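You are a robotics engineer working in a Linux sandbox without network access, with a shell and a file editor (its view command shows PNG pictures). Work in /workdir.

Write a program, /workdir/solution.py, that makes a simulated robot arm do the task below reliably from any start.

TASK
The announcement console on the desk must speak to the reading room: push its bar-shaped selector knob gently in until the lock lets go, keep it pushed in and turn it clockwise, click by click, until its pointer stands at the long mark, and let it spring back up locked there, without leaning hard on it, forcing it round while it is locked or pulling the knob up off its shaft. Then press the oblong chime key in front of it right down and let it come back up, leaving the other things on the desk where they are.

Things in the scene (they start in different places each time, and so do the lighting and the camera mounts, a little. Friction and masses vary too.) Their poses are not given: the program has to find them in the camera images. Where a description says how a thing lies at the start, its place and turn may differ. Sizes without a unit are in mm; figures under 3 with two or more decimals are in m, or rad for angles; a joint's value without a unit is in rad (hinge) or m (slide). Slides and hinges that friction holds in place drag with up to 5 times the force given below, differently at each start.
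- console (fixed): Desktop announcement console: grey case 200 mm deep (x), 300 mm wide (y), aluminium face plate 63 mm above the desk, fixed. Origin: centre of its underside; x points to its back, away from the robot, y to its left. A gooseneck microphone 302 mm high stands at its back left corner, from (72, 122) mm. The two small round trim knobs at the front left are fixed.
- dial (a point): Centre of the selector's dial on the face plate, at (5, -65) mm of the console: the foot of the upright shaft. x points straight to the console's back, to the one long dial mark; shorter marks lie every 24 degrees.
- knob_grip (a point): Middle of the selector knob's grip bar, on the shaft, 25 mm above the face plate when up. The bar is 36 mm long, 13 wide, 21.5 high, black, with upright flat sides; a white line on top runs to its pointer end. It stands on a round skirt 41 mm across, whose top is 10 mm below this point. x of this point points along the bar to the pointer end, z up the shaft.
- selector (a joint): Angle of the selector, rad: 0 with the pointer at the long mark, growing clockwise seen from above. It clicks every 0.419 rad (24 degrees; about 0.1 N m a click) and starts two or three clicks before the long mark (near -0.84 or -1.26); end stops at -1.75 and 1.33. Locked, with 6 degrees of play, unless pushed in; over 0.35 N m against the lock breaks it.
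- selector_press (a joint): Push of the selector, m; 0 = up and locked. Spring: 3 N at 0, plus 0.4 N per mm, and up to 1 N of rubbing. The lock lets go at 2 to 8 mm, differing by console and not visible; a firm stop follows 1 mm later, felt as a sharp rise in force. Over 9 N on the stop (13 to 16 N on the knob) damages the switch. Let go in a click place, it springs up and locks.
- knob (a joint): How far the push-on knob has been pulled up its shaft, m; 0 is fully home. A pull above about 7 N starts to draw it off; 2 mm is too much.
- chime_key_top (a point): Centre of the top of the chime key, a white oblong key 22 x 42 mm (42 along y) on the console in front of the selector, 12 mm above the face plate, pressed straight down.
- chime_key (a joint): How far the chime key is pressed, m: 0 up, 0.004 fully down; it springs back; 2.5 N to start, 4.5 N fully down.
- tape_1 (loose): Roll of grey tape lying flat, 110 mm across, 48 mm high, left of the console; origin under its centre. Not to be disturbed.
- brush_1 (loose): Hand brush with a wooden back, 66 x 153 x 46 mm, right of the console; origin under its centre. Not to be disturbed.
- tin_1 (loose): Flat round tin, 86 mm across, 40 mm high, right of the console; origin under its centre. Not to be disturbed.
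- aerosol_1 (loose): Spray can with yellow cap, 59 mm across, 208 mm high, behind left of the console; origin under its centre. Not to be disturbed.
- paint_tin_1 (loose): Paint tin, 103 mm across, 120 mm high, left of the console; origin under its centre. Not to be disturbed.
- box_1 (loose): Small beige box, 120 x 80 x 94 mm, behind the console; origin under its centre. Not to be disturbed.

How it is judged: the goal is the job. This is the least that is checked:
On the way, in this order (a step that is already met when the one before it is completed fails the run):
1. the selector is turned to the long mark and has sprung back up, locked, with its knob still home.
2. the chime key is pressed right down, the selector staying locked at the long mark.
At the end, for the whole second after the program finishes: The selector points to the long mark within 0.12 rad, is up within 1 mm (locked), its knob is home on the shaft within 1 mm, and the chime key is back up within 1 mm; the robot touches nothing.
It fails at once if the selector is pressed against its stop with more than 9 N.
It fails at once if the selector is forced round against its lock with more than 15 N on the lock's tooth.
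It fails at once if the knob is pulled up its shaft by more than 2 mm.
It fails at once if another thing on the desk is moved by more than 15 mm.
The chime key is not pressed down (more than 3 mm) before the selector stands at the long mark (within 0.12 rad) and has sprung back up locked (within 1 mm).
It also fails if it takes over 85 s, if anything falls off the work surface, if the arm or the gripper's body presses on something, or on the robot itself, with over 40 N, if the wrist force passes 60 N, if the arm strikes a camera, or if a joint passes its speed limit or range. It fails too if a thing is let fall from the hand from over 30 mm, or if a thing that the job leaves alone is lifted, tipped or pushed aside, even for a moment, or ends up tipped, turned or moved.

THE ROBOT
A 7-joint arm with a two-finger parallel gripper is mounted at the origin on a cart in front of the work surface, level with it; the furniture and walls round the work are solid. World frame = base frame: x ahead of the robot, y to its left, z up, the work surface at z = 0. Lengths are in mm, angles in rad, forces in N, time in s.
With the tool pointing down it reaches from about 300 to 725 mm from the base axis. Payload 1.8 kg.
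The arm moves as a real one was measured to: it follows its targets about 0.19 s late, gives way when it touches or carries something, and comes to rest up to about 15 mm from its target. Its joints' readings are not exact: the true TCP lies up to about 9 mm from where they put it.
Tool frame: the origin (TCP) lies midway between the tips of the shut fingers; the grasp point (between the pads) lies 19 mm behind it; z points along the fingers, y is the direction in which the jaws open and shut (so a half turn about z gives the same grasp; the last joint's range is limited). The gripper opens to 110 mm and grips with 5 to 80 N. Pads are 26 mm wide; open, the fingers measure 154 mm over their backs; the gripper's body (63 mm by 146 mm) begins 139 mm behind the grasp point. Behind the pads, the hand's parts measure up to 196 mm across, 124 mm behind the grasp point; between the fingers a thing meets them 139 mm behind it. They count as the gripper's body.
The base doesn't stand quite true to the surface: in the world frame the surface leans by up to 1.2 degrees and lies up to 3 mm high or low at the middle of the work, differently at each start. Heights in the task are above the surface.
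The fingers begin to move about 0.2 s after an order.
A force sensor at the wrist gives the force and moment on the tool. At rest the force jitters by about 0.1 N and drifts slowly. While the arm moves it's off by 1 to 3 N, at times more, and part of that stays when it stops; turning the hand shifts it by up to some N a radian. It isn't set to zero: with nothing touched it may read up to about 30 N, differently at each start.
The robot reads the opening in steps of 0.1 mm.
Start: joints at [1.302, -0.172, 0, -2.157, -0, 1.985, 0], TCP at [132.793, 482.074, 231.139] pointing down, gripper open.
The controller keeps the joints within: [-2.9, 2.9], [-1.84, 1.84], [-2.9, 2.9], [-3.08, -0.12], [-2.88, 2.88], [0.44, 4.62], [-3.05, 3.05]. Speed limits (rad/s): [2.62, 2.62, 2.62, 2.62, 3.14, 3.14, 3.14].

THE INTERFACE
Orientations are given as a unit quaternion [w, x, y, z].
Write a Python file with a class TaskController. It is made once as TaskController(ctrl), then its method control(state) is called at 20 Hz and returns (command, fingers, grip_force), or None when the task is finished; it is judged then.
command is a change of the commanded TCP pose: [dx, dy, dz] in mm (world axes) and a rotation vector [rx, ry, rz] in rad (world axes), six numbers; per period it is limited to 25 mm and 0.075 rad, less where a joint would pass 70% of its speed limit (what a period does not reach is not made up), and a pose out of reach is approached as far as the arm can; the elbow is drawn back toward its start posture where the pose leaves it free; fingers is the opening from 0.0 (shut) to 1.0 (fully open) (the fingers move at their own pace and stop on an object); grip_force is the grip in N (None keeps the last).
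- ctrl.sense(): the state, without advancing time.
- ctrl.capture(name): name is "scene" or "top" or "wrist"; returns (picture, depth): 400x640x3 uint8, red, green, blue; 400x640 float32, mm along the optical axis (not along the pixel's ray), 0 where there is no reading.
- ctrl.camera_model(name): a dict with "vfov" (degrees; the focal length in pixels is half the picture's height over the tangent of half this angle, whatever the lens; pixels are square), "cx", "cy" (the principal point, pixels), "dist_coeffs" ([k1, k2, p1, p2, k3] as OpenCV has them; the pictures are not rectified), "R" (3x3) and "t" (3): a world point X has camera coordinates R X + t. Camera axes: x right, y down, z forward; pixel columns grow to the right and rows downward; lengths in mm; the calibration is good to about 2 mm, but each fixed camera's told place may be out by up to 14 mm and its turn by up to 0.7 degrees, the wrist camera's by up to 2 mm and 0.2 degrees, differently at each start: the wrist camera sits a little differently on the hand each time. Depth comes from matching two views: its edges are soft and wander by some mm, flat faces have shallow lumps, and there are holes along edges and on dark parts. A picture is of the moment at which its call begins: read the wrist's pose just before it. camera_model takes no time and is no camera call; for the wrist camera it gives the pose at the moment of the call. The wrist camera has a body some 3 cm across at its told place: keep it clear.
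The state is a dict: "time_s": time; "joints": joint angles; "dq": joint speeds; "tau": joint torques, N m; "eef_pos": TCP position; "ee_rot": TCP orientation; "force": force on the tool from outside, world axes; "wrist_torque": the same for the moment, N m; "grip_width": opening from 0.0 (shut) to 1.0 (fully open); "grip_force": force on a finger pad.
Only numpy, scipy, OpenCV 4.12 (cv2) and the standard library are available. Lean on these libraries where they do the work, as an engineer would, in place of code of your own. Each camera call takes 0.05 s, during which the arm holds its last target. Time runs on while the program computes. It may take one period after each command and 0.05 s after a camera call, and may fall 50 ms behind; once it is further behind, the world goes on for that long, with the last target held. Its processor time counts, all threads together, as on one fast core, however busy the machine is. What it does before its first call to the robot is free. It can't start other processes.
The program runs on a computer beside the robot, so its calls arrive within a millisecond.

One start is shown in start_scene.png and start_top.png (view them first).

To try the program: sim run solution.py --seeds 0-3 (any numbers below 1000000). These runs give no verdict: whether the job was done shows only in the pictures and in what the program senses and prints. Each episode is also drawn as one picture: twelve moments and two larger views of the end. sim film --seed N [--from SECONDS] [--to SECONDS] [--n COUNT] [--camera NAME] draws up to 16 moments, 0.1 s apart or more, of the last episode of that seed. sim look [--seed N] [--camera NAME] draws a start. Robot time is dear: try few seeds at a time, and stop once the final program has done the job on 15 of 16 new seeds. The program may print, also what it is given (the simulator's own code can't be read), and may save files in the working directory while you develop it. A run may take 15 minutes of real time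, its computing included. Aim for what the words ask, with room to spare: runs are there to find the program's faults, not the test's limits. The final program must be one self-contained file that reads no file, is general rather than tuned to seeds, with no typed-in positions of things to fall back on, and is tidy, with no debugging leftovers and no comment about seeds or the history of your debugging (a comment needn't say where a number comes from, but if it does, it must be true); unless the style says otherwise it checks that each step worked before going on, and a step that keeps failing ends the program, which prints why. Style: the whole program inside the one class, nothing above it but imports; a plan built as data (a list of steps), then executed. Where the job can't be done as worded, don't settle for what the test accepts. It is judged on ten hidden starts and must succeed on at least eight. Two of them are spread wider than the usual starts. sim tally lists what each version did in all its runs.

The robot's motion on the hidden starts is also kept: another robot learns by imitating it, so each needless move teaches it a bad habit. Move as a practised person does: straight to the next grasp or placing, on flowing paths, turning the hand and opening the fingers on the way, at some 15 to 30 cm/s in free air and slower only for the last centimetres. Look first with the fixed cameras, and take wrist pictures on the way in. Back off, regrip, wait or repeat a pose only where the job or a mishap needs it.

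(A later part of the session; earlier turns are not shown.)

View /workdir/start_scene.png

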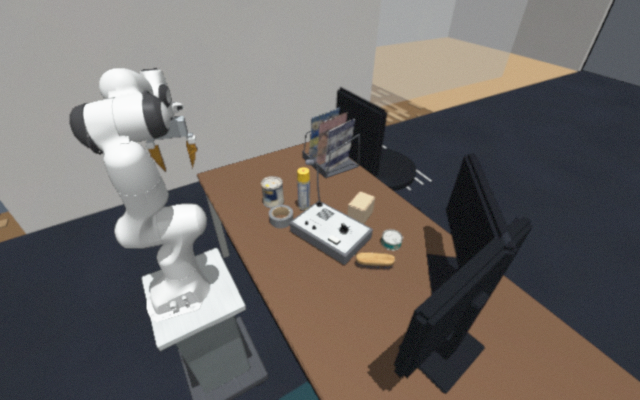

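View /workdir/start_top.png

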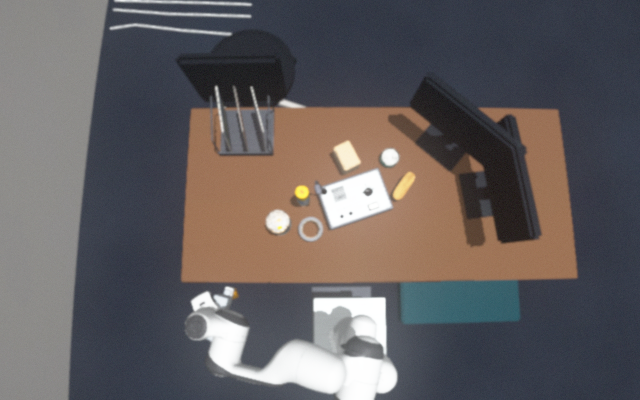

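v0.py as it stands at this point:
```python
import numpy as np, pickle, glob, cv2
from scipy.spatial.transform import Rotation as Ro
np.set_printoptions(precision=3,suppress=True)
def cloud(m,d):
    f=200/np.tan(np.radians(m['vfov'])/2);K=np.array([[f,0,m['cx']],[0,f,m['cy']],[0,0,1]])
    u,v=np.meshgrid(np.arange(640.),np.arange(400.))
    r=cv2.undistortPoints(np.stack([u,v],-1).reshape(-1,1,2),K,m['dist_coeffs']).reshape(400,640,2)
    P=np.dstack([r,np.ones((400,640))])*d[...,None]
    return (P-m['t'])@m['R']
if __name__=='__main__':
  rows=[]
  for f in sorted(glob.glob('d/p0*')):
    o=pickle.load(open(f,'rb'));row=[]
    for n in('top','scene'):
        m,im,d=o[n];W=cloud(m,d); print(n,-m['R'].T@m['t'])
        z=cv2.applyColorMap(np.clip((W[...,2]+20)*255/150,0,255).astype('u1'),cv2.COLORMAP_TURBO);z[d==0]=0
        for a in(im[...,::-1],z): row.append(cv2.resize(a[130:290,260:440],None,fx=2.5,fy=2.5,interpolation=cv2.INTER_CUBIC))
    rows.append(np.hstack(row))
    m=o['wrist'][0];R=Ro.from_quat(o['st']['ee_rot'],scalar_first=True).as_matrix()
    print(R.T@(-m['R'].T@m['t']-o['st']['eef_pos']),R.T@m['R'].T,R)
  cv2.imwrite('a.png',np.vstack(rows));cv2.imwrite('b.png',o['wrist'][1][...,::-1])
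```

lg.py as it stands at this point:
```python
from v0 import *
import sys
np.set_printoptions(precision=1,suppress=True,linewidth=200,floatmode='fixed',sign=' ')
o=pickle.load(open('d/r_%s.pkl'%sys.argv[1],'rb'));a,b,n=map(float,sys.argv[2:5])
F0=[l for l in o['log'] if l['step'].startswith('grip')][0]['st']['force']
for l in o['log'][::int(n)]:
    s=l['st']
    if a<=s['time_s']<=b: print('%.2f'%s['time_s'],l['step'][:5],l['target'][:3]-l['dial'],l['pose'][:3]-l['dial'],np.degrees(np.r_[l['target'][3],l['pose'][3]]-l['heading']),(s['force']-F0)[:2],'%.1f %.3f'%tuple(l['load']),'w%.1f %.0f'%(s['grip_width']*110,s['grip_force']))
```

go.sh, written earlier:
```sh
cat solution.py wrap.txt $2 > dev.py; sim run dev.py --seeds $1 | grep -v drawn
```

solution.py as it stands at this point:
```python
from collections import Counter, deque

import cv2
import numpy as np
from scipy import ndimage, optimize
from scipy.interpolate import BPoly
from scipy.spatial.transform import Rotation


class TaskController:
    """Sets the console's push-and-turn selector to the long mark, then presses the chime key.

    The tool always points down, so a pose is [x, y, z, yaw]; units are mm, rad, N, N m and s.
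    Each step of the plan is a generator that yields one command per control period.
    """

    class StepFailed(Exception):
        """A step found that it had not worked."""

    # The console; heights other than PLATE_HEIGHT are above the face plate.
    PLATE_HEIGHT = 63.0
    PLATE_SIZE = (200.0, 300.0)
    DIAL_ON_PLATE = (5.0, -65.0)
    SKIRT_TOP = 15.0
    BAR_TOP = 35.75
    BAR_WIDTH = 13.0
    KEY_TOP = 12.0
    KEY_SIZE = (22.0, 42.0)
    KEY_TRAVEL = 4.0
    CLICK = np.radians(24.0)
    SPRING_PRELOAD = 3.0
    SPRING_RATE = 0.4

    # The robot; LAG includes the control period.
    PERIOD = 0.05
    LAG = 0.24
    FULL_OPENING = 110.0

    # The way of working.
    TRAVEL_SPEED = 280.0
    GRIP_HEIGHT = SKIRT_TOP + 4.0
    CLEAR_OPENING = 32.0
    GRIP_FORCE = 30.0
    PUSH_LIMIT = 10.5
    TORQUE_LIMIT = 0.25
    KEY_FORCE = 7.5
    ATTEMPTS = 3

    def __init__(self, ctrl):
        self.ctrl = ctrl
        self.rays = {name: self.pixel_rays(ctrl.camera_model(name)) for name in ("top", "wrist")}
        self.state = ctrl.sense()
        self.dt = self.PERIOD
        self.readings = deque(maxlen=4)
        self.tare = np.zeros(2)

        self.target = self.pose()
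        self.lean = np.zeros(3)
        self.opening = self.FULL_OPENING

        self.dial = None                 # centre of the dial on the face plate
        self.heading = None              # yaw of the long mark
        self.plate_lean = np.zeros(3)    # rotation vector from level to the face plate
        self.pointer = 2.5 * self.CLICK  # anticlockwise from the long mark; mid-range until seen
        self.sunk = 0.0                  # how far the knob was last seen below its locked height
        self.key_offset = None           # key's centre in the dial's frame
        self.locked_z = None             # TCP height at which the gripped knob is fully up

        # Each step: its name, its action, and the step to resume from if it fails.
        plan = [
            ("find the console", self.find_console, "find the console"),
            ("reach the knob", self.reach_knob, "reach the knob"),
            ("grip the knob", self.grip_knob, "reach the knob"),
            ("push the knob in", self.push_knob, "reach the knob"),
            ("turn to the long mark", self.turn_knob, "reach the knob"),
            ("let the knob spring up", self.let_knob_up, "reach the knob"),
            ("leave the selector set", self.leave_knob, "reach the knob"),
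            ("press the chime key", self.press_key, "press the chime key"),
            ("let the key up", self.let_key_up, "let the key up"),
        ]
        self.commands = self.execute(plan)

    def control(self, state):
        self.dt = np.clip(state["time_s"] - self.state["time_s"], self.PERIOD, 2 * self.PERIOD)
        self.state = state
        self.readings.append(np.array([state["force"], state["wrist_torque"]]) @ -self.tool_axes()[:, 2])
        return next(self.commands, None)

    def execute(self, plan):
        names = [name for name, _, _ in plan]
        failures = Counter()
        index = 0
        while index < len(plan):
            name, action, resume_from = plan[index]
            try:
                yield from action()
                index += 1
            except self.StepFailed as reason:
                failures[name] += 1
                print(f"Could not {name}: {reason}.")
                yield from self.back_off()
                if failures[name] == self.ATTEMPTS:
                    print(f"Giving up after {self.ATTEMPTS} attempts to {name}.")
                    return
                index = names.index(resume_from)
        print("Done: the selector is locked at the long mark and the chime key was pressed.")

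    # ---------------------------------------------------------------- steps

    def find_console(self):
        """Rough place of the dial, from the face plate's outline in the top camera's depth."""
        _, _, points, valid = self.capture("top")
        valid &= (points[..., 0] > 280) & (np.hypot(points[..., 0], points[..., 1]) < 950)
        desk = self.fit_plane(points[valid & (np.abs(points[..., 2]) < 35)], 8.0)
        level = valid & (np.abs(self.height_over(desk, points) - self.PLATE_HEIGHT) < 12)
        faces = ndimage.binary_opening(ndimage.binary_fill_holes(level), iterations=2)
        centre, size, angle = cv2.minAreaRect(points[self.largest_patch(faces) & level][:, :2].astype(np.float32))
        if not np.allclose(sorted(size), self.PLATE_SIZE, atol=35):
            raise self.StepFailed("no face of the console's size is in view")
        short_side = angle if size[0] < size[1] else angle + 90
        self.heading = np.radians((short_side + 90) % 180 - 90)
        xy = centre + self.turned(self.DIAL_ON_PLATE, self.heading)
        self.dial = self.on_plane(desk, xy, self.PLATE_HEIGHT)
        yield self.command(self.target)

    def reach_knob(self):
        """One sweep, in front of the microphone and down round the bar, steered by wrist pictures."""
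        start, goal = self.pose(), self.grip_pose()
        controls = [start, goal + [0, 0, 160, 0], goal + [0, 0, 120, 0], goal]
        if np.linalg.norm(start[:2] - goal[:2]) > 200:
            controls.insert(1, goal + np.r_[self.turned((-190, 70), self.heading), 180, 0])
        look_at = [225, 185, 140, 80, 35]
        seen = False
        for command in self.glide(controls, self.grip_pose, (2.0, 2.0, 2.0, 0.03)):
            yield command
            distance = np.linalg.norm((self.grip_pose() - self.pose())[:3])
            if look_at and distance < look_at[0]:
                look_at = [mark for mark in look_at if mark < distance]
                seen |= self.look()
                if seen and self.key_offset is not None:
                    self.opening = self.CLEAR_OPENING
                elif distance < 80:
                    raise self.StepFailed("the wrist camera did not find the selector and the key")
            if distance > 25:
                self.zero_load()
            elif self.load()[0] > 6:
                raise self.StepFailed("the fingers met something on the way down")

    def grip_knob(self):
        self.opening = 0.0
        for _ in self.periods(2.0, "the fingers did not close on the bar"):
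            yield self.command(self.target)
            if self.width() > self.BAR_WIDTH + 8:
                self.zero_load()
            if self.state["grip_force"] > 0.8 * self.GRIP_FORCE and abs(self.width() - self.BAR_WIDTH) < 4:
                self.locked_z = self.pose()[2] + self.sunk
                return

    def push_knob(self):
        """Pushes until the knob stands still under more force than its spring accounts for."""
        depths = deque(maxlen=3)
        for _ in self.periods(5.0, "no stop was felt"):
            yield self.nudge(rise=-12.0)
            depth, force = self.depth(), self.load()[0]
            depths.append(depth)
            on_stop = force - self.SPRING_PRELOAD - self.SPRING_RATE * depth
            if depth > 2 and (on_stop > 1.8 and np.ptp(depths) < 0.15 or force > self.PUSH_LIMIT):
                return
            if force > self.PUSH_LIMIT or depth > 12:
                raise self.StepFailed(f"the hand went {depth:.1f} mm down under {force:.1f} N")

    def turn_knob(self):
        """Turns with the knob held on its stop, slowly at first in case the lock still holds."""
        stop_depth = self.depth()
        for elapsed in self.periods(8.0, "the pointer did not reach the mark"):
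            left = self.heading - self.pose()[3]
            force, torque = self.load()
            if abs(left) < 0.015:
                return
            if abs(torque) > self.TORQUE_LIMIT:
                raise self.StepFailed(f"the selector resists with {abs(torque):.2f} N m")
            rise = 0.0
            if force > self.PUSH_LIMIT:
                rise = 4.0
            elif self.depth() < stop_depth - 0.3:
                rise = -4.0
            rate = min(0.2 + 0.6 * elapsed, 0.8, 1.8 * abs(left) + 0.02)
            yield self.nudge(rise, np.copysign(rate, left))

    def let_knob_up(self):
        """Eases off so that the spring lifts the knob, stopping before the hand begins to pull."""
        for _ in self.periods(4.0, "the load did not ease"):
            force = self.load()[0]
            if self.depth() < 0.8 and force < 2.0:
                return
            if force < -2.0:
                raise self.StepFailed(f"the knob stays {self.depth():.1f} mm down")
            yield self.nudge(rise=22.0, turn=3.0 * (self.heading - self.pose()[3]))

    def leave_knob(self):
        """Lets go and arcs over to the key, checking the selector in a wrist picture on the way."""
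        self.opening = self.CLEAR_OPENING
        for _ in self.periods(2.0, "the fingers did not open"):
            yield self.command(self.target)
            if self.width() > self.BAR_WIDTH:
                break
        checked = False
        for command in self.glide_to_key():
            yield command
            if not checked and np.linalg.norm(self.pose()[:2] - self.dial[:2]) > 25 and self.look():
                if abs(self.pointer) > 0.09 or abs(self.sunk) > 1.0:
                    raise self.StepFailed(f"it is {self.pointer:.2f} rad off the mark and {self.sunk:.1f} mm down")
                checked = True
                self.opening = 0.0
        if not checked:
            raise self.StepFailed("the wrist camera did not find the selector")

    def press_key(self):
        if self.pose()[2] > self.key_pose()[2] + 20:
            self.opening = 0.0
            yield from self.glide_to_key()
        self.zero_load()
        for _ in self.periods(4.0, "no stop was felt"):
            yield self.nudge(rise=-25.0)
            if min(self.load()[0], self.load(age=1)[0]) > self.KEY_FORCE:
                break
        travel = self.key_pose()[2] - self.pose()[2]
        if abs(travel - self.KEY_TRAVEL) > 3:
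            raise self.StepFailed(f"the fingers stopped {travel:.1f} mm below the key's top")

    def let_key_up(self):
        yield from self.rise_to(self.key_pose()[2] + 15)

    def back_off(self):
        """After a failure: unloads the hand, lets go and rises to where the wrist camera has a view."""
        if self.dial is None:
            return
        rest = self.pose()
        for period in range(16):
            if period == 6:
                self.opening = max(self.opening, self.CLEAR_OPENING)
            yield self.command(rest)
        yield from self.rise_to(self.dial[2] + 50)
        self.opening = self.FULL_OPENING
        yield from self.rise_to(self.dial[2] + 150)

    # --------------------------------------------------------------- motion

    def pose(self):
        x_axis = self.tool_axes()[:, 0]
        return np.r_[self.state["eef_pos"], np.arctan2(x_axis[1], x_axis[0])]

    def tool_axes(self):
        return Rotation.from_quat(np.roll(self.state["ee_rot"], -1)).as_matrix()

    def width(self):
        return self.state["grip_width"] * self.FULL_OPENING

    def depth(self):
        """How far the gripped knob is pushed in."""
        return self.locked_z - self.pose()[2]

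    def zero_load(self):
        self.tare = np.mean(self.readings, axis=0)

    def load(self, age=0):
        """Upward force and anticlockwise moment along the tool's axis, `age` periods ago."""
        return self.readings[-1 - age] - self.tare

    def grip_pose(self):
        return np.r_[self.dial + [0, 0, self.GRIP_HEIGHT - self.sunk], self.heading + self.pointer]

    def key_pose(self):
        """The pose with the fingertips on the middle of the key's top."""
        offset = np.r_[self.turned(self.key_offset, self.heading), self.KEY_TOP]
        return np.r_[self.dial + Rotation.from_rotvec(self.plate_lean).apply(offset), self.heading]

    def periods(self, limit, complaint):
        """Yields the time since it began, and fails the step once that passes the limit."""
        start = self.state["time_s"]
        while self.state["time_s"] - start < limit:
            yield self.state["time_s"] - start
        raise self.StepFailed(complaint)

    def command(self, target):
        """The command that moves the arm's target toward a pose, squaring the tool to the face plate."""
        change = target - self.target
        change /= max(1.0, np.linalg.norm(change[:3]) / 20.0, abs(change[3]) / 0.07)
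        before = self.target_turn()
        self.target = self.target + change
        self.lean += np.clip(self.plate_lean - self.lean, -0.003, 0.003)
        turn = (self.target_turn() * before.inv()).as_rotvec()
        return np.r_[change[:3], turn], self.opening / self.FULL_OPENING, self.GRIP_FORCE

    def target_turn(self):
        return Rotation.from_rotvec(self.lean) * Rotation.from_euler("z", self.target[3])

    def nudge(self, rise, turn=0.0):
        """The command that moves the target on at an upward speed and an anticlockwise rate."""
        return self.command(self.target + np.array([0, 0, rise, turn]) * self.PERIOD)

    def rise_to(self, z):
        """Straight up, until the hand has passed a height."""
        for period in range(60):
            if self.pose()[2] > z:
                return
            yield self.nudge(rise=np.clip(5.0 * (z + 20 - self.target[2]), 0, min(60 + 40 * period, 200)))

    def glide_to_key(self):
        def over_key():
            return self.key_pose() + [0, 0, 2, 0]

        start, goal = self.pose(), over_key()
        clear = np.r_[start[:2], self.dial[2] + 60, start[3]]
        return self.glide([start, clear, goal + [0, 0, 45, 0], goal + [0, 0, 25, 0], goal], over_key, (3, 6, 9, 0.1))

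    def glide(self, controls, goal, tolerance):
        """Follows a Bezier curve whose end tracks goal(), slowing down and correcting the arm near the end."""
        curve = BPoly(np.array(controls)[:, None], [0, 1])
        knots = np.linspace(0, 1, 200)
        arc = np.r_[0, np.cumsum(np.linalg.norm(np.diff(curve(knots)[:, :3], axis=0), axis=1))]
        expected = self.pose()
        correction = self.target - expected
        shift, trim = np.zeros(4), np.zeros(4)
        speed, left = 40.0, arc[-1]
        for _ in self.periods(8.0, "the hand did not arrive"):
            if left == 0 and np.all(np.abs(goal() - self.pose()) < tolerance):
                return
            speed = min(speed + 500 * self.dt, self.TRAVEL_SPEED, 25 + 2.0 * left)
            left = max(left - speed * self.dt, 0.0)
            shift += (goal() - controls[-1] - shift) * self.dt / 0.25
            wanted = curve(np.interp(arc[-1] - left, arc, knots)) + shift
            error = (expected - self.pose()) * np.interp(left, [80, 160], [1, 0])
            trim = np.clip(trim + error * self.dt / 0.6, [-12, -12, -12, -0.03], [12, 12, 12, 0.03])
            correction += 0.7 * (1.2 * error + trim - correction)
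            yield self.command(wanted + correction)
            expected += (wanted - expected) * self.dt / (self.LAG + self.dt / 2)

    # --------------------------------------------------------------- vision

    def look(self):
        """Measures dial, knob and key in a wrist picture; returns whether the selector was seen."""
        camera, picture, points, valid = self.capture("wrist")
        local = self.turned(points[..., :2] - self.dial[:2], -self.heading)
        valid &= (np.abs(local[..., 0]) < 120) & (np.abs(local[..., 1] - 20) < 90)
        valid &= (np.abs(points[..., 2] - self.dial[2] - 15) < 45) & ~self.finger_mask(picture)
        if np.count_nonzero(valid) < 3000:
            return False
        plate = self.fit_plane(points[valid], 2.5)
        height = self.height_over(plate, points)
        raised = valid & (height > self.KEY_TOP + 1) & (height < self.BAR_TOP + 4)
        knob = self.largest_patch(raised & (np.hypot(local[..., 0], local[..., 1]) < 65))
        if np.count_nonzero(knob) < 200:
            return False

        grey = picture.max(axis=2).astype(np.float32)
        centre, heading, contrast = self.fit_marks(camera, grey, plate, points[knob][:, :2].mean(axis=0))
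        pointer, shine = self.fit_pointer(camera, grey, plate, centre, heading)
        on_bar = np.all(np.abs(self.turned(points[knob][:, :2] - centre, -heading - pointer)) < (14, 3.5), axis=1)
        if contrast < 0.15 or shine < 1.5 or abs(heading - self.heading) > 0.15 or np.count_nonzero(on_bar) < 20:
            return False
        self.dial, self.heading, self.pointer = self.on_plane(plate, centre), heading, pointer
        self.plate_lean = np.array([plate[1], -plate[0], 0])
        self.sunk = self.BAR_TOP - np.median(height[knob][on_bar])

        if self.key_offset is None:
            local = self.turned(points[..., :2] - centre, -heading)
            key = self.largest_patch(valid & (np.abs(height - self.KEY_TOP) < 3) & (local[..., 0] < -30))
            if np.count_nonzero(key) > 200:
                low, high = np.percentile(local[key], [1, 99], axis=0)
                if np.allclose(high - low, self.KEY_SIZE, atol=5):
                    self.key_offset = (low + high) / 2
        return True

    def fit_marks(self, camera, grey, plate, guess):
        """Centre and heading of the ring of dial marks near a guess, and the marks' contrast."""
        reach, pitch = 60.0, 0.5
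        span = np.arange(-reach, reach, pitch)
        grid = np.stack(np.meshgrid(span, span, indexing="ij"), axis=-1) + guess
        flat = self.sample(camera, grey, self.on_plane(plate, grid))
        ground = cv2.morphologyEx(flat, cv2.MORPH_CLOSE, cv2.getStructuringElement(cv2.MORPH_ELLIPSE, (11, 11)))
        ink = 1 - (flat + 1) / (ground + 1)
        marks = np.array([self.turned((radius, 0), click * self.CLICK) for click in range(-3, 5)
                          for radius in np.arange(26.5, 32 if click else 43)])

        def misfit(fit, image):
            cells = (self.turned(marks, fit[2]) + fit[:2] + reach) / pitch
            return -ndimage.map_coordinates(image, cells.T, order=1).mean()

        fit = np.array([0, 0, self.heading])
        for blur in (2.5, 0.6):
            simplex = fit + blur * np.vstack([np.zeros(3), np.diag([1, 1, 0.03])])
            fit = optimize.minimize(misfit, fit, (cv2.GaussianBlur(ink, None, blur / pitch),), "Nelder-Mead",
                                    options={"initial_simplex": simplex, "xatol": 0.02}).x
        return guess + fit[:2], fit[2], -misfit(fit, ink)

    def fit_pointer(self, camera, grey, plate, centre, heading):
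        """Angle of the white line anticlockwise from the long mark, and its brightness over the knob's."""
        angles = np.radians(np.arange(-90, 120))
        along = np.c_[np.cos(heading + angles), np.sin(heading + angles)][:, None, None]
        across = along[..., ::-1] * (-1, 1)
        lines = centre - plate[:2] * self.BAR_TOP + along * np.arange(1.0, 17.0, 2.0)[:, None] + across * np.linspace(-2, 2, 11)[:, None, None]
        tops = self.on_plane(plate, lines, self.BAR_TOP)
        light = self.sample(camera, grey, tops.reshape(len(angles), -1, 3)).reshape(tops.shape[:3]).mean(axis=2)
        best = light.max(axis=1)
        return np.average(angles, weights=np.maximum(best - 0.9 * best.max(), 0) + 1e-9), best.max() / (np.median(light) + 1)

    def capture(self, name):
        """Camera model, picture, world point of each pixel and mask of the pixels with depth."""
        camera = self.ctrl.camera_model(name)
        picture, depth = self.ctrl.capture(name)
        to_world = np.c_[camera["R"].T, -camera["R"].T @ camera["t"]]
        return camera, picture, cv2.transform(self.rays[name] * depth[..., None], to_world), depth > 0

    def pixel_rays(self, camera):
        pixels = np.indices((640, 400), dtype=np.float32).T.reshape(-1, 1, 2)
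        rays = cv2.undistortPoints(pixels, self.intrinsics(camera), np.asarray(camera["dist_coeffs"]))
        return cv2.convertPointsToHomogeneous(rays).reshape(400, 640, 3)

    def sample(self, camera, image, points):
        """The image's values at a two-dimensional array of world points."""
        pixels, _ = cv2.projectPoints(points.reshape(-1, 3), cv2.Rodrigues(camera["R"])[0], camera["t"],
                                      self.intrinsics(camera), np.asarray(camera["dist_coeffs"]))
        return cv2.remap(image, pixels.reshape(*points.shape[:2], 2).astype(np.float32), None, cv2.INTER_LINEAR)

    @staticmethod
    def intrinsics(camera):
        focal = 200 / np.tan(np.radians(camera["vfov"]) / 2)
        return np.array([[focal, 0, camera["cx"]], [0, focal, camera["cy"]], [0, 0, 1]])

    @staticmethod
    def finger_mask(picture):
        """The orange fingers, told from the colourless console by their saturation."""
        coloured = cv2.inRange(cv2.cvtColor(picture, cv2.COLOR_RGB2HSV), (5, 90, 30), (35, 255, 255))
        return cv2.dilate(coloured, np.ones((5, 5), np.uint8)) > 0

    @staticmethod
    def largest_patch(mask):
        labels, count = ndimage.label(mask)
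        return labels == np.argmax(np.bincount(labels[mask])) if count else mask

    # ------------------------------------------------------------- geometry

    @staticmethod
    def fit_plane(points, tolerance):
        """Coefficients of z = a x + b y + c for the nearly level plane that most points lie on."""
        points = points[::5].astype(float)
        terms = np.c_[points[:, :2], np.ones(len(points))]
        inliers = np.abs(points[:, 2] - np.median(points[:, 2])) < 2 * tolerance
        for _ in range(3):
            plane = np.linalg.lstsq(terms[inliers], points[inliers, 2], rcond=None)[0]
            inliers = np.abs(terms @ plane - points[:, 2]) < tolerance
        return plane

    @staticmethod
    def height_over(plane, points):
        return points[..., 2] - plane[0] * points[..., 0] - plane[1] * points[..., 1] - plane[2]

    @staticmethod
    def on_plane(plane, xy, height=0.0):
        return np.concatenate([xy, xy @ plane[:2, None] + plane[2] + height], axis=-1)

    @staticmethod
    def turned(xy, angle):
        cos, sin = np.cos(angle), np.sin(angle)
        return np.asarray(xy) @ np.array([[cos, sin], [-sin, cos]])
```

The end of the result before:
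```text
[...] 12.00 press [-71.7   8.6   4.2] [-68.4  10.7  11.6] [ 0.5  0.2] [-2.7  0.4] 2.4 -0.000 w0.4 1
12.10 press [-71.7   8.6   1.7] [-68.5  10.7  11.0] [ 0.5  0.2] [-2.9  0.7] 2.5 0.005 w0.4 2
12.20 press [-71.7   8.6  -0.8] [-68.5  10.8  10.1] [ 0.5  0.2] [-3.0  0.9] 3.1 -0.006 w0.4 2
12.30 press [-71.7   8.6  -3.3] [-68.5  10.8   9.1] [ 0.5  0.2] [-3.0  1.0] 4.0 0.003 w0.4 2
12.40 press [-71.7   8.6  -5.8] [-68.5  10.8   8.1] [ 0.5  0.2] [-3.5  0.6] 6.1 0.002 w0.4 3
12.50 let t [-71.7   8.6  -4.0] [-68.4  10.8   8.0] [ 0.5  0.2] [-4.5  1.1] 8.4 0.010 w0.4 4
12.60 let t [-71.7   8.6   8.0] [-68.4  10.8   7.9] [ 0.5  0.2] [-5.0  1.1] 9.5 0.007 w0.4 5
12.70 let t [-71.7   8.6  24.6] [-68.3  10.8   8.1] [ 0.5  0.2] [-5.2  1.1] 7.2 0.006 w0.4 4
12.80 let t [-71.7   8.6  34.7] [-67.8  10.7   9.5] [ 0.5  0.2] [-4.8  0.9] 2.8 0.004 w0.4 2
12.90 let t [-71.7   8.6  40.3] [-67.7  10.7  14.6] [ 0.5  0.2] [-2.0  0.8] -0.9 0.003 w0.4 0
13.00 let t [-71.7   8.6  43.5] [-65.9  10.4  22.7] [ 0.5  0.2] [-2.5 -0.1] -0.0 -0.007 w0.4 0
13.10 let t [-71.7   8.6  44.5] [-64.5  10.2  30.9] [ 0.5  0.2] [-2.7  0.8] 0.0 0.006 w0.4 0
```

```bash
cd /workdir; cat > idn.py <<'E'
from v0 import *
from scipy.optimize import least_squares
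D=[]
for f in glob.glob('d/r_*'):
    L=[l for l in pickle.load(open(f,'rb'))['log'] if l['step'][:5]=='reach']
    D.append((np.array([l['st']['time_s'] for l in L]),np.array([l['target'][:3] for l in L]),np.array([l['pose'][:3] for l in L])))
for f in glob.glob('d/p1*'):
    L=pickle.load(open(f,'rb'))['log'][:250]
    D.append((np.array([s['time_s'] for s,q in L]),np.array([q[:3] for s,q in L]),np.array([s['eef_pos'] for s,q in L])))
def sim(p,t,u,x0):
    w,lag,d,f,b=p;h=.01;T=np.arange(t[0],t[-1]+h,h);tc=np.r_[t[1:]-.05,t[-1]]
    U=np.interp(T-d,T,u[np.clip(np.searchsorted(tc,T+1e-6)-1,0,None)]);x=x0;v=0;X=[]
    for k in U:
        X.append(x);v=(v+h*w*w*(k+b-x));v=np.sign(v)*max(abs(v)-h*w*w*f,0)/(1+h*w*w*lag);x+=h*v
    return np.interp(t,T,X)
for a in range(3):
    r=least_squares(lambda p:np.concatenate([(sim(p,t,u[:,a],x[0,a])-x[:,a])[t>2.6] for t,u,x in D]),[9,.16,.025,2,0],diff_step=1e-2,x_scale=[1,.02,.02,1,1]);print(a,r.x,np.std(r.fun))
    globals()['p%d'%a]=r.x
np.set_printoptions(precision=1,linewidth=220)
for t,u,x in D[:4]:
    k=(t>2.2)&(t<4.6);print(t[k][::2])
    for a,p in enumerate((p0,p1,p2)): print((sim([*p[:3],0,0],t,u[:,a],x[0,a])-x[:,a])[k][::2])
E
python3 idn.py
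```

```text
0 [60.004  0.128  0.13   3.159  0.457] 1.9362058845255252
1 [17.218  0.118  0.142  0.    -1.911] 1.5376250833050056
2 [7.767 0.141 0.074 2.049 0.803] 1.0944613304080422
[2.2 2.4 2.5 2.6 2.8 2.9 3.  3.1 3.3 3.4 3.5 3.6 3.7 3.8 3.9 4.  4.1 4.2 4.3]
[ 1.2  1.3  0.8  1.4  1.2  0.8  0.1 -0.4  2.9 -0.9 -3.6 -2.3 -2.2  0.2  2.4  1.1 -2.8 -7.  -8. ]
[ 5.4  4.1  5.2  5.1  4.   0.8 -1.5  0.6  2.4  2.5  2.6  1.7  1.9  2.4  2.7  2.5  2.7  2.8  3.1]
[-1.6 -2.5 -2.1 -2.9 -3.2 -3.7 -3.7 -1.8 -2.1 -2.  -1.5 -1.1 -0.8 -0.4 -2.4 -5.1 -3.9  0.3  4.7]
[2.2 2.4 2.5 2.5 2.7 2.9 3.  3.1 3.2 3.4 3.5 3.5 3.6 3.8 3.9 4.  4.  4.2 4.2 4.3 4.5 4.5]
[ 0.9  1.7  1.4  0.8  1.3  1.8  2.1  2.3  1.6  3.2  4.9  4.9  4.9  4.4  3.4  2.5  1.6  0.7 -0.2 -1.1 -2.2 -3.1]
[ 5.7  4.2  3.9  5.4  5.3  4.   1.1 -3.4 -3.5 -2.7 -1.3 -0.   0.9  1.2  1.4  1.6  1.5  1.1  0.7  0.2 -0.3 -0.4]
[-0.3 -1.5 -2.  -2.1 -2.2 -2.  -2.3 -3.4 -3.7 -2.5 -2.  -2.2 -2.7 -3.1 -2.   0.6  3.   4.4  4.7  4.4  3.9  3.3]
[2.2 2.4 2.5 2.6 2.8 2.9 3.  3.1 3.3 3.4 3.5 3.6 3.7 3.8 3.9 4.  4.1 4.2]
[ 1.6  1.2  0.8  2.3  1.4  0.8  0.4  0.3  1.8  1.2  0.2 -1.6 -1.2  1.7 -0.7 -4.3 -7.7 -9.3]
[ 5.6  7.1  8.3  4.9  2.7 -1.2  1.7  6.7  6.2  5.   1.2 -0.   1.8  4.2  3.   1.8  0.1 -0.4]
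[-2.1 -2.4 -2.  -2.6 -3.5 -3.6 -2.1  0.  -1.5 -1.3 -2.2 -3.1 -2.2 -1.2 -3.5 -2.8  0.4  4. ]
[2.2 2.4 2.5 2.5 2.6 2.8 2.9 3.  3.  3.1 3.2 3.4 3.5 3.5 3.7 3.8 3.9 4.  4.1 4.2 4.3 4.4 4.5]
[1.2 1.7 1.5 1.2 1.6 2.2 2.7 3.2 3.6 3.9 4.2 4.6 4.8 5.1 5.2 5.3 5.4 5.4 5.5 5.5 5.4 5.4 5.4]
[4.8 3.2 3.4 4.8 4.8 3.9 2.9 2.  1.4 1.4 1.9 2.1 2.  1.7 1.7 1.8 1.8 1.8 1.8 1.9 1.9 1.9 1.9]
[-1.8 -2.5 -2.9 -3.  -3.1 -3.2 -3.3 -3.4 -3.3 -2.9 -2.6 -2.3 -2.  -1.6 -0.9 -0.5 -0.3 -0.4 -0.4 -0.5 -0.7 -0.8 -0.9]
```

```bash
cd /workdir; cat > ed.py <<'E'
s=open('solution.py').read()
def between(a,b,new):
    global s
    i=s.index(a);j=s.index(b,i);s=s[:i]+new+s[j:]
def rep(a,b):
    global s
    assert s.count(a)==1,a;s=s.replace(a,b)
E
cat ed.py - > e2.py <<'E'
rep('''    # The robot; LAG includes the control period.
    PERIOD = 0.05
    LAG = 0.24
''','''    # The robot; it follows its target after a dead time and a first-order lag.
    PERIOD = 0.05
    DEAD_TIME = 0.16
    LAG = 0.125
''')
rep('''        self.target = self.pose()
''','''        self.target = self.pose()
        self.sent = deque([(self.state["time_s"], self.target)], maxlen=8)
        self.expected = self.pose()      # where an arm without friction or load would be by now
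''')
rep('''        self.locked_z = None             # TCP height at which the gripped knob is fully up
''','''        self.locked_z = None             # TCP height at which the gripped knob is fully up
        self.slack = None                # horizontal offset of the target from the unloaded hand
''')
rep('''        return next(self.commands, None)''','''        self.update_expected()
        return next(self.commands, None)''')
between('    def grip_knob','    def push_knob','''    def grip_knob(self):
        self.opening = 0.0
        for _ in self.periods(2.0, "the fingers did not close on the bar"):
            if self.width() > self.BAR_WIDTH + 8:
                self.zero_load()
                self.slack = (self.target - self.pose())[:2]
            elif self.state["grip_force"] > 0.8 * self.GRIP_FORCE and abs(self.width() - self.BAR_WIDTH) < 4:
                self.locked_z = self.pose()[2] + (self.sunk if self.sunk > 1.0 else 0.0)
                return
            yield self.command(self.target)

''')
rep("yield self.nudge(rise=-12.0)","yield self.work_knob(rise=-12.0)")
between('        stop_depth = self.depth()','    def leave_knob','''        stop_depth = self.depth()
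        holding_force = self.spring_force() + self.STOP_FORCE
        for elapsed in self.periods(8.0, "the pointer did not reach the mark"):
            left = self.heading - self.pose()[3]
            force, torque = self.load()
            if abs(left) < 0.015:
                return
            if abs(torque) > self.TORQUE_LIMIT:
                raise self.StepFailed(f"the selector resists with {abs(torque):.2f} N m")
            rise = np.clip(3.0 * (force - holding_force), -3, 10)
            if self.depth() < stop_depth - 0.3 and force < self.PUSH_LIMIT:
                rise = -5.0
            rate = min(0.2 + 0.6 * elapsed, 0.8, 1.8 * abs(left) + 0.02)
            yield self.work_knob(rise, np.copysign(rate, left))

    def let_knob_up(self):
        """Eases off so that the spring lifts the knob; the lagging hand coasts the last of the way."""
        for _ in self.periods(4.0, "the load did not ease"):
            force = self.load()[0]
            if self.depth() < 2.0:
                return
            if force < -2.0:
                raise self.StepFailed(f"the knob stays {self.depth():.1f} mm down")
            yield self.work_knob(np.clip(5.0 * force, 10, 30), 3.0 * (self.heading - self.pose()[3]))

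''')
rep("on_stop = force - self.SPRING_PRELOAD - self.SPRING_RATE * depth","on_stop = force - self.spring_force()")
rep("on_stop > 1.8","on_stop > 0.6 * self.STOP_FORCE")
rep("    PUSH_LIMIT =","    STOP_FORCE = 2.5\n    PUSH_LIMIT =")
rep('''    def zero_load''','''    def spring_force(self):
        return self.SPRING_PRELOAD + self.SPRING_RATE * self.depth()

    def update_expected(self):
        times, targets = zip(*self.sent)
        then = self.state["time_s"] - self.DEAD_TIME - self.dt / 2
        delayed = np.array([np.interp(then, times, values) for values in np.transpose(targets)])
        self.expected += (delayed - self.expected) * (1 - np.exp(-self.dt / self.LAG))

    def zero_load''')
rep('''        self.lean += np''','''        self.sent.append((self.ctrl.sense()["time_s"], self.target))
        self.lean += np''')
between('    def nudge','    def rise_to','''    def nudge(self, rise):
        """The command that moves the target on at an upward speed."""
        return self.command(self.target + [0, 0, rise * self.PERIOD, 0])

    def work_knob(self, rise, turn=0.0):
        """Like nudge, with an anticlockwise rate too; sideways the target follows where the shaft takes the hand."""
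        xy = self.pose()[:2] + self.slack
        return self.command(np.r_[xy, self.target[2:] + np.array([rise, turn]) * self.PERIOD])

''')
between('        expected = self.pose()\n        corr','    # --------------------------------------------------------------- vision','''        offset = self.target - self.pose()
        shift = np.zeros(4)
        speed, left = 40.0, arc[-1]
        for _ in self.periods(8.0, "the hand did not arrive"):
            if left == 0 and np.all(np.abs(goal() - self.pose()) < tolerance):
                return
            speed = min(speed + 500 * self.dt, self.TRAVEL_SPEED, 25 + 1.8 * left)
            left = max(left - speed * self.dt, 0.0)
            shift += (goal() - controls[-1] - shift) * self.dt / 0.25
            offset += (self.expected - self.pose() - offset) * self.dt / 0.3
            offset = np.clip(offset, [-16, -16, -16, -0.03], [16, 16, 16, 0.03])
            yield self.command(curve(np.interp(arc[-1] - left, arc, knots)) + shift + offset)

''')
rep("slowing down and correcting the arm near the end.","slowing at the end and making up the arm's offset.")
rep("[225, 185, 140, 80, 35]","[200, 160, 120, 75, 32]")
open('solution.py','w').write(s)
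E
python3 e2.py;sh go.sh 1-2; python3 lg.py 147513 2.2 40 2
```

```text
seed 1: ran (13.65 s)
  peaks (forces smoothed over 0.04 s; joint_speed as a share of its limit): {'wrist_N': 10.74, 'joint_speed': 0.36}
  printed:
    tag 147513
    look 2.40 True [507.52 -85.59  71.46] [-7.51 72.28] sunk 0.11 None rel [-109.81  105.29  160.11]
    look 2.60 False [507.52 -85.59  71.46] [-7.51 72.28] sunk 0.11 None rel [-72.16  66.59 143.48]
    look 2.80 True [505.51 -84.45  68.91] [-7.28 71.56] sunk 0.08 [-67.12   0.88] rel [-34.58  33.84 122.17]
    look 3.00 True [504.59 -83.37  68.33] [-6.99 71.61] sunk 0.24 [-67.12   0.88] rel [-12.51  11.28  88.12]
    look 3.30 True [504.17 -81.97  68.13] [-7.04 71.98] sunk 0.31 [-67.12   0.88] rel [-5.06  2.77 50.02]
    look 10.00 True [505.3  -80.68  68.42] [-6.96  0.09] sunk 0.30 [-67.12   0.88] rel [-25.62   4.8   50.86]
    Done: the selector is locked at the long mark and the chime key was pressed.
seed 2: ran (13.95 s)
  peaks (forces smoothed over 0.04 s; joint_speed as a share of its limit): {'wrist_N': 12.06, 'joint_speed': 0.29}
  printed:
    tag 150244
    look 2.45 False [519.7  -61.85  66.91] [-8.64 60.  ] sunk 0.00 None rel [-93.51  77.7  170.26]
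    look 2.65 True [517.11 -76.08  64.65] [-9.24 47.95] sunk 0.31 [-67.66   1.02] rel [-54.98  57.   156.5 ]
    look 2.85 True [515.85 -75.22  63.59] [-9.   47.76] sunk 0.13 [-67.66   1.02] rel [-22.19  34.19 128.99]
    look 3.05 True [514.85 -73.54  63.  ] [-8.96 48.05] sunk 0.26 [-67.66   1.02] rel [-5.47 11.86 90.3 ]
    look 3.40 True [514.09 -71.58  62.6 ] [-9.08 48.65] sunk 0.26 [-67.66   1.02] rel [-0.02 -1.01 50.63]
    look 10.30 True [512.95 -70.92  63.  ] [-8.94  0.21] sunk 0.38 [-67.66   1.02] rel [-25.11   7.43  49.84]
    Done: the selector is locked at the long mark and the chime key was pressed.
2 run
2.25 reach [-64.3  55.3 159.9] [-122.6  107.4  176.3] [ 62.3  63.3] [ 0.1  0.2] 0.2 0.003 w109.9 0
2.35 reach [-44.1  37.0 148.9] [-101.8   87.8  173.1] [ 61.8  62.6] [-0.6  0.2] 0.6 -0.005 w109.9 0
2.50 reach [-36.9  38.9 124.3] [-88.6  84.2 152.6] [ 66.3  62.3] [ 1.1 -0.6] -0.5 -0.000 w109.9 0
2.60 reach [-15.8  19.8 101.6] [-72.2  66.6 143.5] [ 69.5  62.7] [-1.3  0.5] -0.1 0.006 w109.9 0
2.75 reach [-6.7 10.8 79.0] [-44.4  42.6 126.5] [ 70.8  66.2] [ 0.2 -1.1] 0.7 0.002 w109.9 0
2.90 reach [-1.7  6.0 62.1] [-20.1  21.4 105.0] [ 71.0  68.7] [ 0.5 -0.8] -1.2 0.006 w109.9 0
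3.00 reach [  0.3   4.1  53.3] [-12.5  11.3  88.1] [ 71.0  69.3] [-0.5 -0.9] -0.5 -0.005 w109.9 0
3.15 reach [  1.8   3.1  42.9] [-7.6  6.1 64.9] [ 71.4  70.2] [ 0.4 -0.1] -0.2 -0.004 w84.2 0
3.25 reach [  2.8   2.5  37.9] [-6.4  4.6 54.1] [ 71.5  70.6] [ 0.4  0.5] -0.2 -0.001 w45.4 0
3.40 reach [  4.0   1.0  30.9] [-3.6  1.7 43.2] [ 71.9  71.1] [ 0.2 -0.2] 0.7 0.007 w32.6 0
3.50 reach [  4.4   1.0  26.8] [-3.1  0.8 38.6] [ 72.0  71.2] [-0.2  0.2] 0.3 -0.001 w32.1 0
3.60 reach [  4.7   1.0  23.1] [-1.9  0.5 34.9] [ 72.1  71.4] [ 0.0 -0.0] 0.3 0.001 w32.0 0
3.70 reach [  4.7   1.0  21.2] [-0.8  0.2 31.1] [ 72.1  71.6] [-0.2 -0.2] 0.4 -0.006 w32.0 0
3.80 reach [  4.6   1.0  20.3] [-0.1 -0.1 27.5] [ 72.2  71.7] [ 0.2  0.1] 0.6 0.010 w32.0 0
3.90 reach [  4.5   1.1  19.6] [ 0.2 -0.4 24.5] [ 72.2  71.8] [-0.4  0.1] 0.6 0.002 w32.0 0
4.00 reach [  4.5   1.2  19.1] [ 0.2 -0.5 22.5] [ 72.2  71.8] [-0.2  0.2] 0.5 0.008 w32.0 0
4.10 reach [  4.4   1.3  18.7] [ 0.3 -0.5 21.6] [ 72.3  71.9] [-0.3  0.2] 0.4 0.002 w32.0 0
4.20 reach [  4.3   1.4  18.3] [ 0.4 -0.4 21.3] [ 72.3  71.9] [-0.1  0.0] 0.7 0.007 w32.0 0
4.30 reach [  4.2   1.4  17.8] [ 0.5 -0.2 21.2] [ 72.3  71.9] [-0.3  0.2] 0.7 0.005 w32.0 0
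4.40 reach [  4.1   1.4  17.4] [ 0.6 -0.0 21.0] [ 72.3  71.9] [-0.3  0.0] 0.8 0.004 w32.0 0
4.50 reach [  3.9   1.4  17.0] [  0.8   0.1  20.8] [ 72.3  71.9] [-0.1  0.1] 1.0 -0.001 w32.0 0
4.60 grip  [  3.8   1.3  16.9] [  0.8   0.2  20.5] [ 72.3  71.9] [ 0.0  0.0] -0.1 0.008 w32.0 0
4.70 grip  [  3.8   1.3  16.9] [  0.9   0.3  20.2] [ 72.3  71.9] [-0.4 -0.1] -0.1 -0.000 w32.0 0
4.80 grip  [  3.8   1.3  16.9] [  0.9   0.3  19.9] [ 72.3  71.9] [-0.1  0.3] 0.1 0.000 w32.0 0
4.90 push  [  4.2   1.3  16.3] [  1.3   0.3  19.7] [ 72.3  71.9] [ 0.5 -1.1] -0.4 0.022 w10.8 30
5.00 push  [  4.2   1.2  15.1] [  1.3   0.3  19.6] [ 72.3  71.9] [-1.1 -0.6] 2.3 0.010 w10.8 30
5.10 push  [  4.2   1.2  13.9] [  1.3   0.3  19.5] [ 72.3  71.9] [-0.8  0.0] 2.3 0.017 w10.8 30
5.20 push  [  4.2   1.2  12.7] [  1.3   0.2  19.4] [ 72.3  71.9] [-0.9  0.0] 2.6 0.016 w10.8 30
5.30 push  [  4.2   1.2  11.5] [  1.3   0.2  19.3] [ 72.3  71.8] [-1.0 -0.2] 2.7 0.009 w10.8 30
5.40 push  [  4.2   1.2  10.3] [  1.3   0.2  19.2] [ 72.3  71.8] [-1.2 -0.3] 2.8 0.017 w10.8 30
5.50 push  [ 4.2  1.2  9.1] [  1.3   0.2  18.9] [ 72.3  71.8] [-1.3 -0.3] 3.0 0.015 w10.8 30
5.60 push  [ 4.3  1.2  7.9] [  1.3   0.2  18.2] [ 72.3  71.8] [-1.6  0.0] 3.2 0.018 w10.8 30
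5.70 push  [ 4.3  1.2  6.7] [  1.3   0.2  17.3] [ 72.3  71.8] [-1.7 -0.2] 3.4 0.024 w10.8 30
5.80 push  [ 4.3  1.2  5.5] [  1.3   0.2  16.5] [ 72.3  71.8] [-1.7 -0.2] 3.9 0.018 w10.8 30
5.90 push  [ 4.3  1.2  4.3] [  1.4   0.2  15.7] [ 72.3  71.8] [-2.4  0.0] 5.8 0.017 w10.8 30
6.00 turn  [ 4.3  1.1  3.9] [  1.3   0.2  15.6] [ 71.8  71.8] [-3.5 -0.0] 9.1 0.027 w10.8 30
6.10 turn  [ 4.3  1.2  4.9] [  1.4   0.2  15.5] [ 70.4  71.8] [-3.7  0.3] 10.7 0.037 w10.8 30
6.20 turn  [ 4.3  1.1  5.7] [  1.3   0.1  15.6] [ 68.6  71.8] [-3.5  0.9] 9.9 0.044 w10.8 30
6.30 turn  [ 4.3  1.1  6.4] [  1.4   0.1  15.6] [ 66.5  71.3] [-3.4  0.7] 9.1 0.100 w10.8 30
6.40 turn  [ 4.3  1.1  7.0] [  1.4   0.1  15.6] [ 64.1  70.1] [-3.6  0.8] 9.2 0.102 w10.8 30
6.50 turn  [ 4.3  1.1  7.5] [  1.4   0.1  15.6] [ 61.3  68.3] [-3.3  0.3] 8.8 0.084 w10.8 30
6.60 turn  [ 4.3  1.1  7.9] [  1.4   0.2  15.6] [ 58.2  66.1] [-3.8  0.7] 8.5 0.075 w10.8 30
6.70 turn  [ 4.3  1.1  8.4] [  1.4   0.2  15.6] [ 54.7  63.4] [-4.9 -0.1] 8.8 0.074 w10.8 30
6.80 turn  [ 4.4  1.1  8.7] [  1.4   0.2  15.6] [ 50.9  60.4] [-5.0  0.8] 7.9 0.051 w10.8 30
6.90 turn  [ 4.4  1.2  9.1] [  1.4   0.2  15.7] [ 46.7  57.1] [-5.4  0.5] 8.3 0.049 w10.8 30
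7.00 turn  [ 4.4  1.2  9.6] [  1.4   0.2  15.7] [ 42.3  53.4] [-6.0  0.5] 8.7 0.029 w10.8 30
7.10 turn  [  4.4   1.2  10.0] [  1.4   0.3  15.7] [ 37.7  49.4] [-6.9  0.7] 8.8 0.013 w10.8 30
7.20 turn  [  4.4   1.3  10.3] [  1.4   0.3  15.7] [ 33.1  45.1] [-7.2  0.5] 8.3 0.078 w10.8 30
7.30 turn  [  4.4   1.3  10.7] [  1.4   0.4  15.7] [ 28.5  40.7] [-7.6  0.1] 8.2 0.064 w10.8 30
7.40 turn  [  4.4   1.4  11.1] [  1.4   0.4  15.7] [ 23.9  36.1] [-7.6  0.3] 8.3 0.049 w10.8 30
7.50 turn  [  4.3   1.4  11.6] [  1.4   0.5  15.7] [ 19.3  31.5] [-7.8  0.5] 8.7 0.035 w10.8 30
7.60 turn  [  4.3   1.5  11.8] [  1.4   0.6  15.7] [ 14.8  26.9] [-7.8  0.7] 7.8 0.012 w10.8 30
7.70 turn  [  4.3   1.6  12.0] [  1.3   0.6  15.7] [ 10.4  22.3] [-7.8  0.2] 7.7 0.079 w10.8 30
7.80 turn  [  4.3   1.6  12.4] [  1.4   0.7  15.7] [  6.9  17.8] [-8.5  0.5] 8.5 0.062 w10.8 30
7.90 turn  [  4.3   1.7  12.5] [  1.3   0.7  15.7] [  4.2  13.5] [-8.3  0.6] 7.6 0.050 w10.8 30
8.00 turn  [  4.3   1.8  12.7] [  1.4   0.8  15.7] [ 2.1  9.7] [-8.4  0.9] 7.9 0.031 w10.8 30
8.10 turn  [  4.3   1.8  12.7] [  1.4   0.9  15.7] [ 0.7  6.7] [-8.6  0.8] 7.5 0.022 w10.8 30
8.20 turn  [  4.3   1.9  12.8] [  1.4   0.9  15.7] [-0.3  4.3] [-8.3  1.2] 7.1 0.015 w10.8 30
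8.30 turn  [  4.3   1.9  12.8] [  1.4   0.9  15.7] [-0.9  2.5] [-8.7  0.8] 7.5 0.016 w10.8 30
8.40 turn  [  4.3   1.9  12.9] [  1.4   0.9  15.7] [-1.3  1.2] [-8.3  0.8] 7.4 0.003 w10.8 30
8.50 let t [  4.3   1.9  15.9] [  1.4   0.9  15.7] [-1.5  0.3] [-8.3  0.8] 7.3 0.011 w10.8 30
8.60 let t [  4.3   1.9  18.8] [  1.4   0.9  15.8] [-1.4 -0.2] [-8.4  1.0] 5.8 0.025 w10.8 30
8.70 let t [  4.3   1.9  21.1] [  1.4   0.9  15.8] [-1.3 -0.5] [-7.8  0.6] 4.1 0.051 w10.8 30
8.80 let t [  4.3   1.9  22.7] [  1.3   1.0  15.9] [-1.1 -0.6] [-7.4  0.4] 2.9 0.043 w10.8 30
8.90 let t [  4.3   1.9  24.1] [  1.3   1.0  16.3] [-1.0 -0.6] [-7.1  0.3] 2.9 0.034 w10.8 30
9.00 let t [  4.3   1.9  25.4] [  1.3   1.0  17.1] [-0.8 -0.6] [-6.9  0.0] 2.5 0.037 w10.8 30
9.10 leave [  4.2   1.9  25.9] [  1.3   1.0  18.2] [-0.7 -0.6] [-6.8 -0.2] 1.9 0.041 w10.8 30
9.20 leave [  4.2   1.9  25.9] [  1.3   1.0  19.1] [-0.7 -0.6] [-6.5 -0.2] 1.9 0.041 w10.8 30
9.30 leave [  4.2   1.9  25.9] [  1.3   0.9  19.7] [-0.7 -0.6] [-6.5 -0.1] 1.8 0.044 w10.8 30
9.40 leave [  3.1   2.0  33.3] [  2.3   1.4  20.4] [-0.7 -0.5] [-2.2  0.3] -0.2 -0.029 w27.7 0
9.50 leave [-3.7  2.4 43.9] [  4.2   2.3  21.7] [-0.7 -0.4] [-2.3  0.5] -0.5 -0.032 w31.5 0
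9.60 leave [-18.9   3.7  52.7] [  6.6   2.8  24.7] [-0.7 -0.3] [-1.9  0.8] -0.3 -0.023 w31.9 0
9.70 leave [-35.1   5.2  55.7] [  6.1   3.0  31.2] [-0.6 -0.4] [-1.3  0.4] -0.3 -0.025 w32.0 0
9.80 leave [-49.7   6.5  54.6] [  0.6   3.7  40.3] [-0.5 -0.5] [-1.2 -0.1] 1.2 -0.022 w32.0 0
9.90 leave [-61.6   7.5  50.1] [-10.1   4.8  47.9] [-0.3 -0.5] [-1.7  0.1] 0.8 -0.023 w32.0 0
10.00 leave [-70.6   7.1  43.4] [-25.6   4.8  50.9] [-0.3 -0.6] [-1.6  0.6] 0.9 -0.024 w32.0 0
10.15 leave [-73.9   7.7  33.5] [-50.3   7.5  47.8] [-0.1 -0.6] [-2.9  0.3] 1.0 -0.030 w32.0 0
10.25 leave [-73.0   7.5  28.2] [-62.2   9.2  43.4] [-0.0 -0.5] [-2.8  0.4] 1.1 -0.021 w32.0 0
10.35 leave [-71.5   7.1  23.8] [-68.4  10.4  36.8] [ 0.1 -0.5] [-2.6  0.1] 0.4 -0.023 w8.9 0
10.45 leave [-70.1   6.7  20.2] [-71.3  11.1  31.0] [ 0.2 -0.4] [-2.5  0.7] 0.5 -0.021 w1.0 0
10.55 leave [-68.9   6.2  16.9] [-72.0  11.3  27.2] [ 0.2 -0.4] [-2.5  0.3] -0.1 -0.023 w0.4 0
10.65 leave [-68.0   5.9  16.0] [-71.2  10.9  24.4] [ 0.3 -0.4] [-2.4  0.4] 0.2 -0.027 w0.4 0
10.75 leave [-67.4   5.8  15.2] [-70.0  10.4  21.7] [ 0.4 -0.5] [-2.1  0.5] 0.1 -0.036 w0.4 0
10.85 leave [-67.0   5.7  14.5] [-69.5  10.0  19.3] [ 0.5 -0.5] [-2.4  0.7] 0.3 -0.021 w0.4 0
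10.95 press [-67.0   5.7  12.0] [-69.2   9.8  17.5] [ 0.5 -0.5] [-2.1  0.6] 0.0 0.009 w0.4 0
11.05 press [-67.0   5.7   9.5] [-69.0   9.7  16.5] [ 0.5 -0.4] [-2.4  0.6] 0.1 0.005 w0.4 0
11.15 press [-67.0   5.7   7.0] [-68.4   9.5  15.3] [ 0.5 -0.4] [-2.2  0.4] -0.2 -0.000 w0.4 0
11.25 press [-67.0   5.7   4.5] [-67.8   9.3  13.7] [ 0.5 -0.4] [-2.2  0.4] 0.3 0.003 w0.4 0
11.35 press [-67.0   5.7   2.0] [-67.4   9.1  11.8] [ 0.5 -0.4] [-2.8  1.0] 2.2 0.001 w0.4 1
11.45 press [-67.0   5.7  -0.5] [-67.4   9.2  10.6] [ 0.5 -0.4] [-3.3  0.5] 3.1 0.012 w0.4 2
11.55 press [-67.0   5.7  -3.0] [-67.4   9.2   9.7] [ 0.5 -0.4] [-3.5  0.8] 3.9 0.012 w0.4 2
11.65 press [-67.0   5.7  -5.5] [-67.4   9.2   8.5] [ 0.5 -0.3] [-3.8  0.8] 4.3 0.007 w0.4 2
11.75 let t [-67.0   5.7  -3.7] [-67.3   9.2   7.8] [ 0.5 -0.3] [-5.4  1.2] 9.8 0.025 w0.4 5
11.85 let t [-67.0   5.7   8.3] [-67.3   9.2   7.8] [ 0.5 -0.3] [-5.6  1.1] 9.7 0.018 w0.4 5
11.95 let t [-67.0   5.7  24.8] [-67.2   9.2   8.0] [ 0.5 -0.3] [-5.8  1.0] 7.4 0.023 w0.4 4
12.05 let t [-67.0   5.7  34.8] [-66.4   9.1   9.4] [ 0.5 -0.3] [-4.6  0.7] 2.9 0.016 w0.4 2
12.15 let t [-67.0   5.7  40.3] [-64.9   8.8  14.6] [ 0.5 -0.3] [-2.5  0.5] -1.0 -0.007 w0.4 0
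12.25 let t [-67.0   5.7  43.5] [-61.8   8.2  22.9] [ 0.5 -0.3] [-2.2  0.6] -0.1 -0.005 w0.4 0
12.35 let t [-67.0   5.7  44.5] [-59.8   7.8  31.0] [ 0.5 -0.3] [-1.8  0.1] -0.1 -0.004 w0.4 0
```

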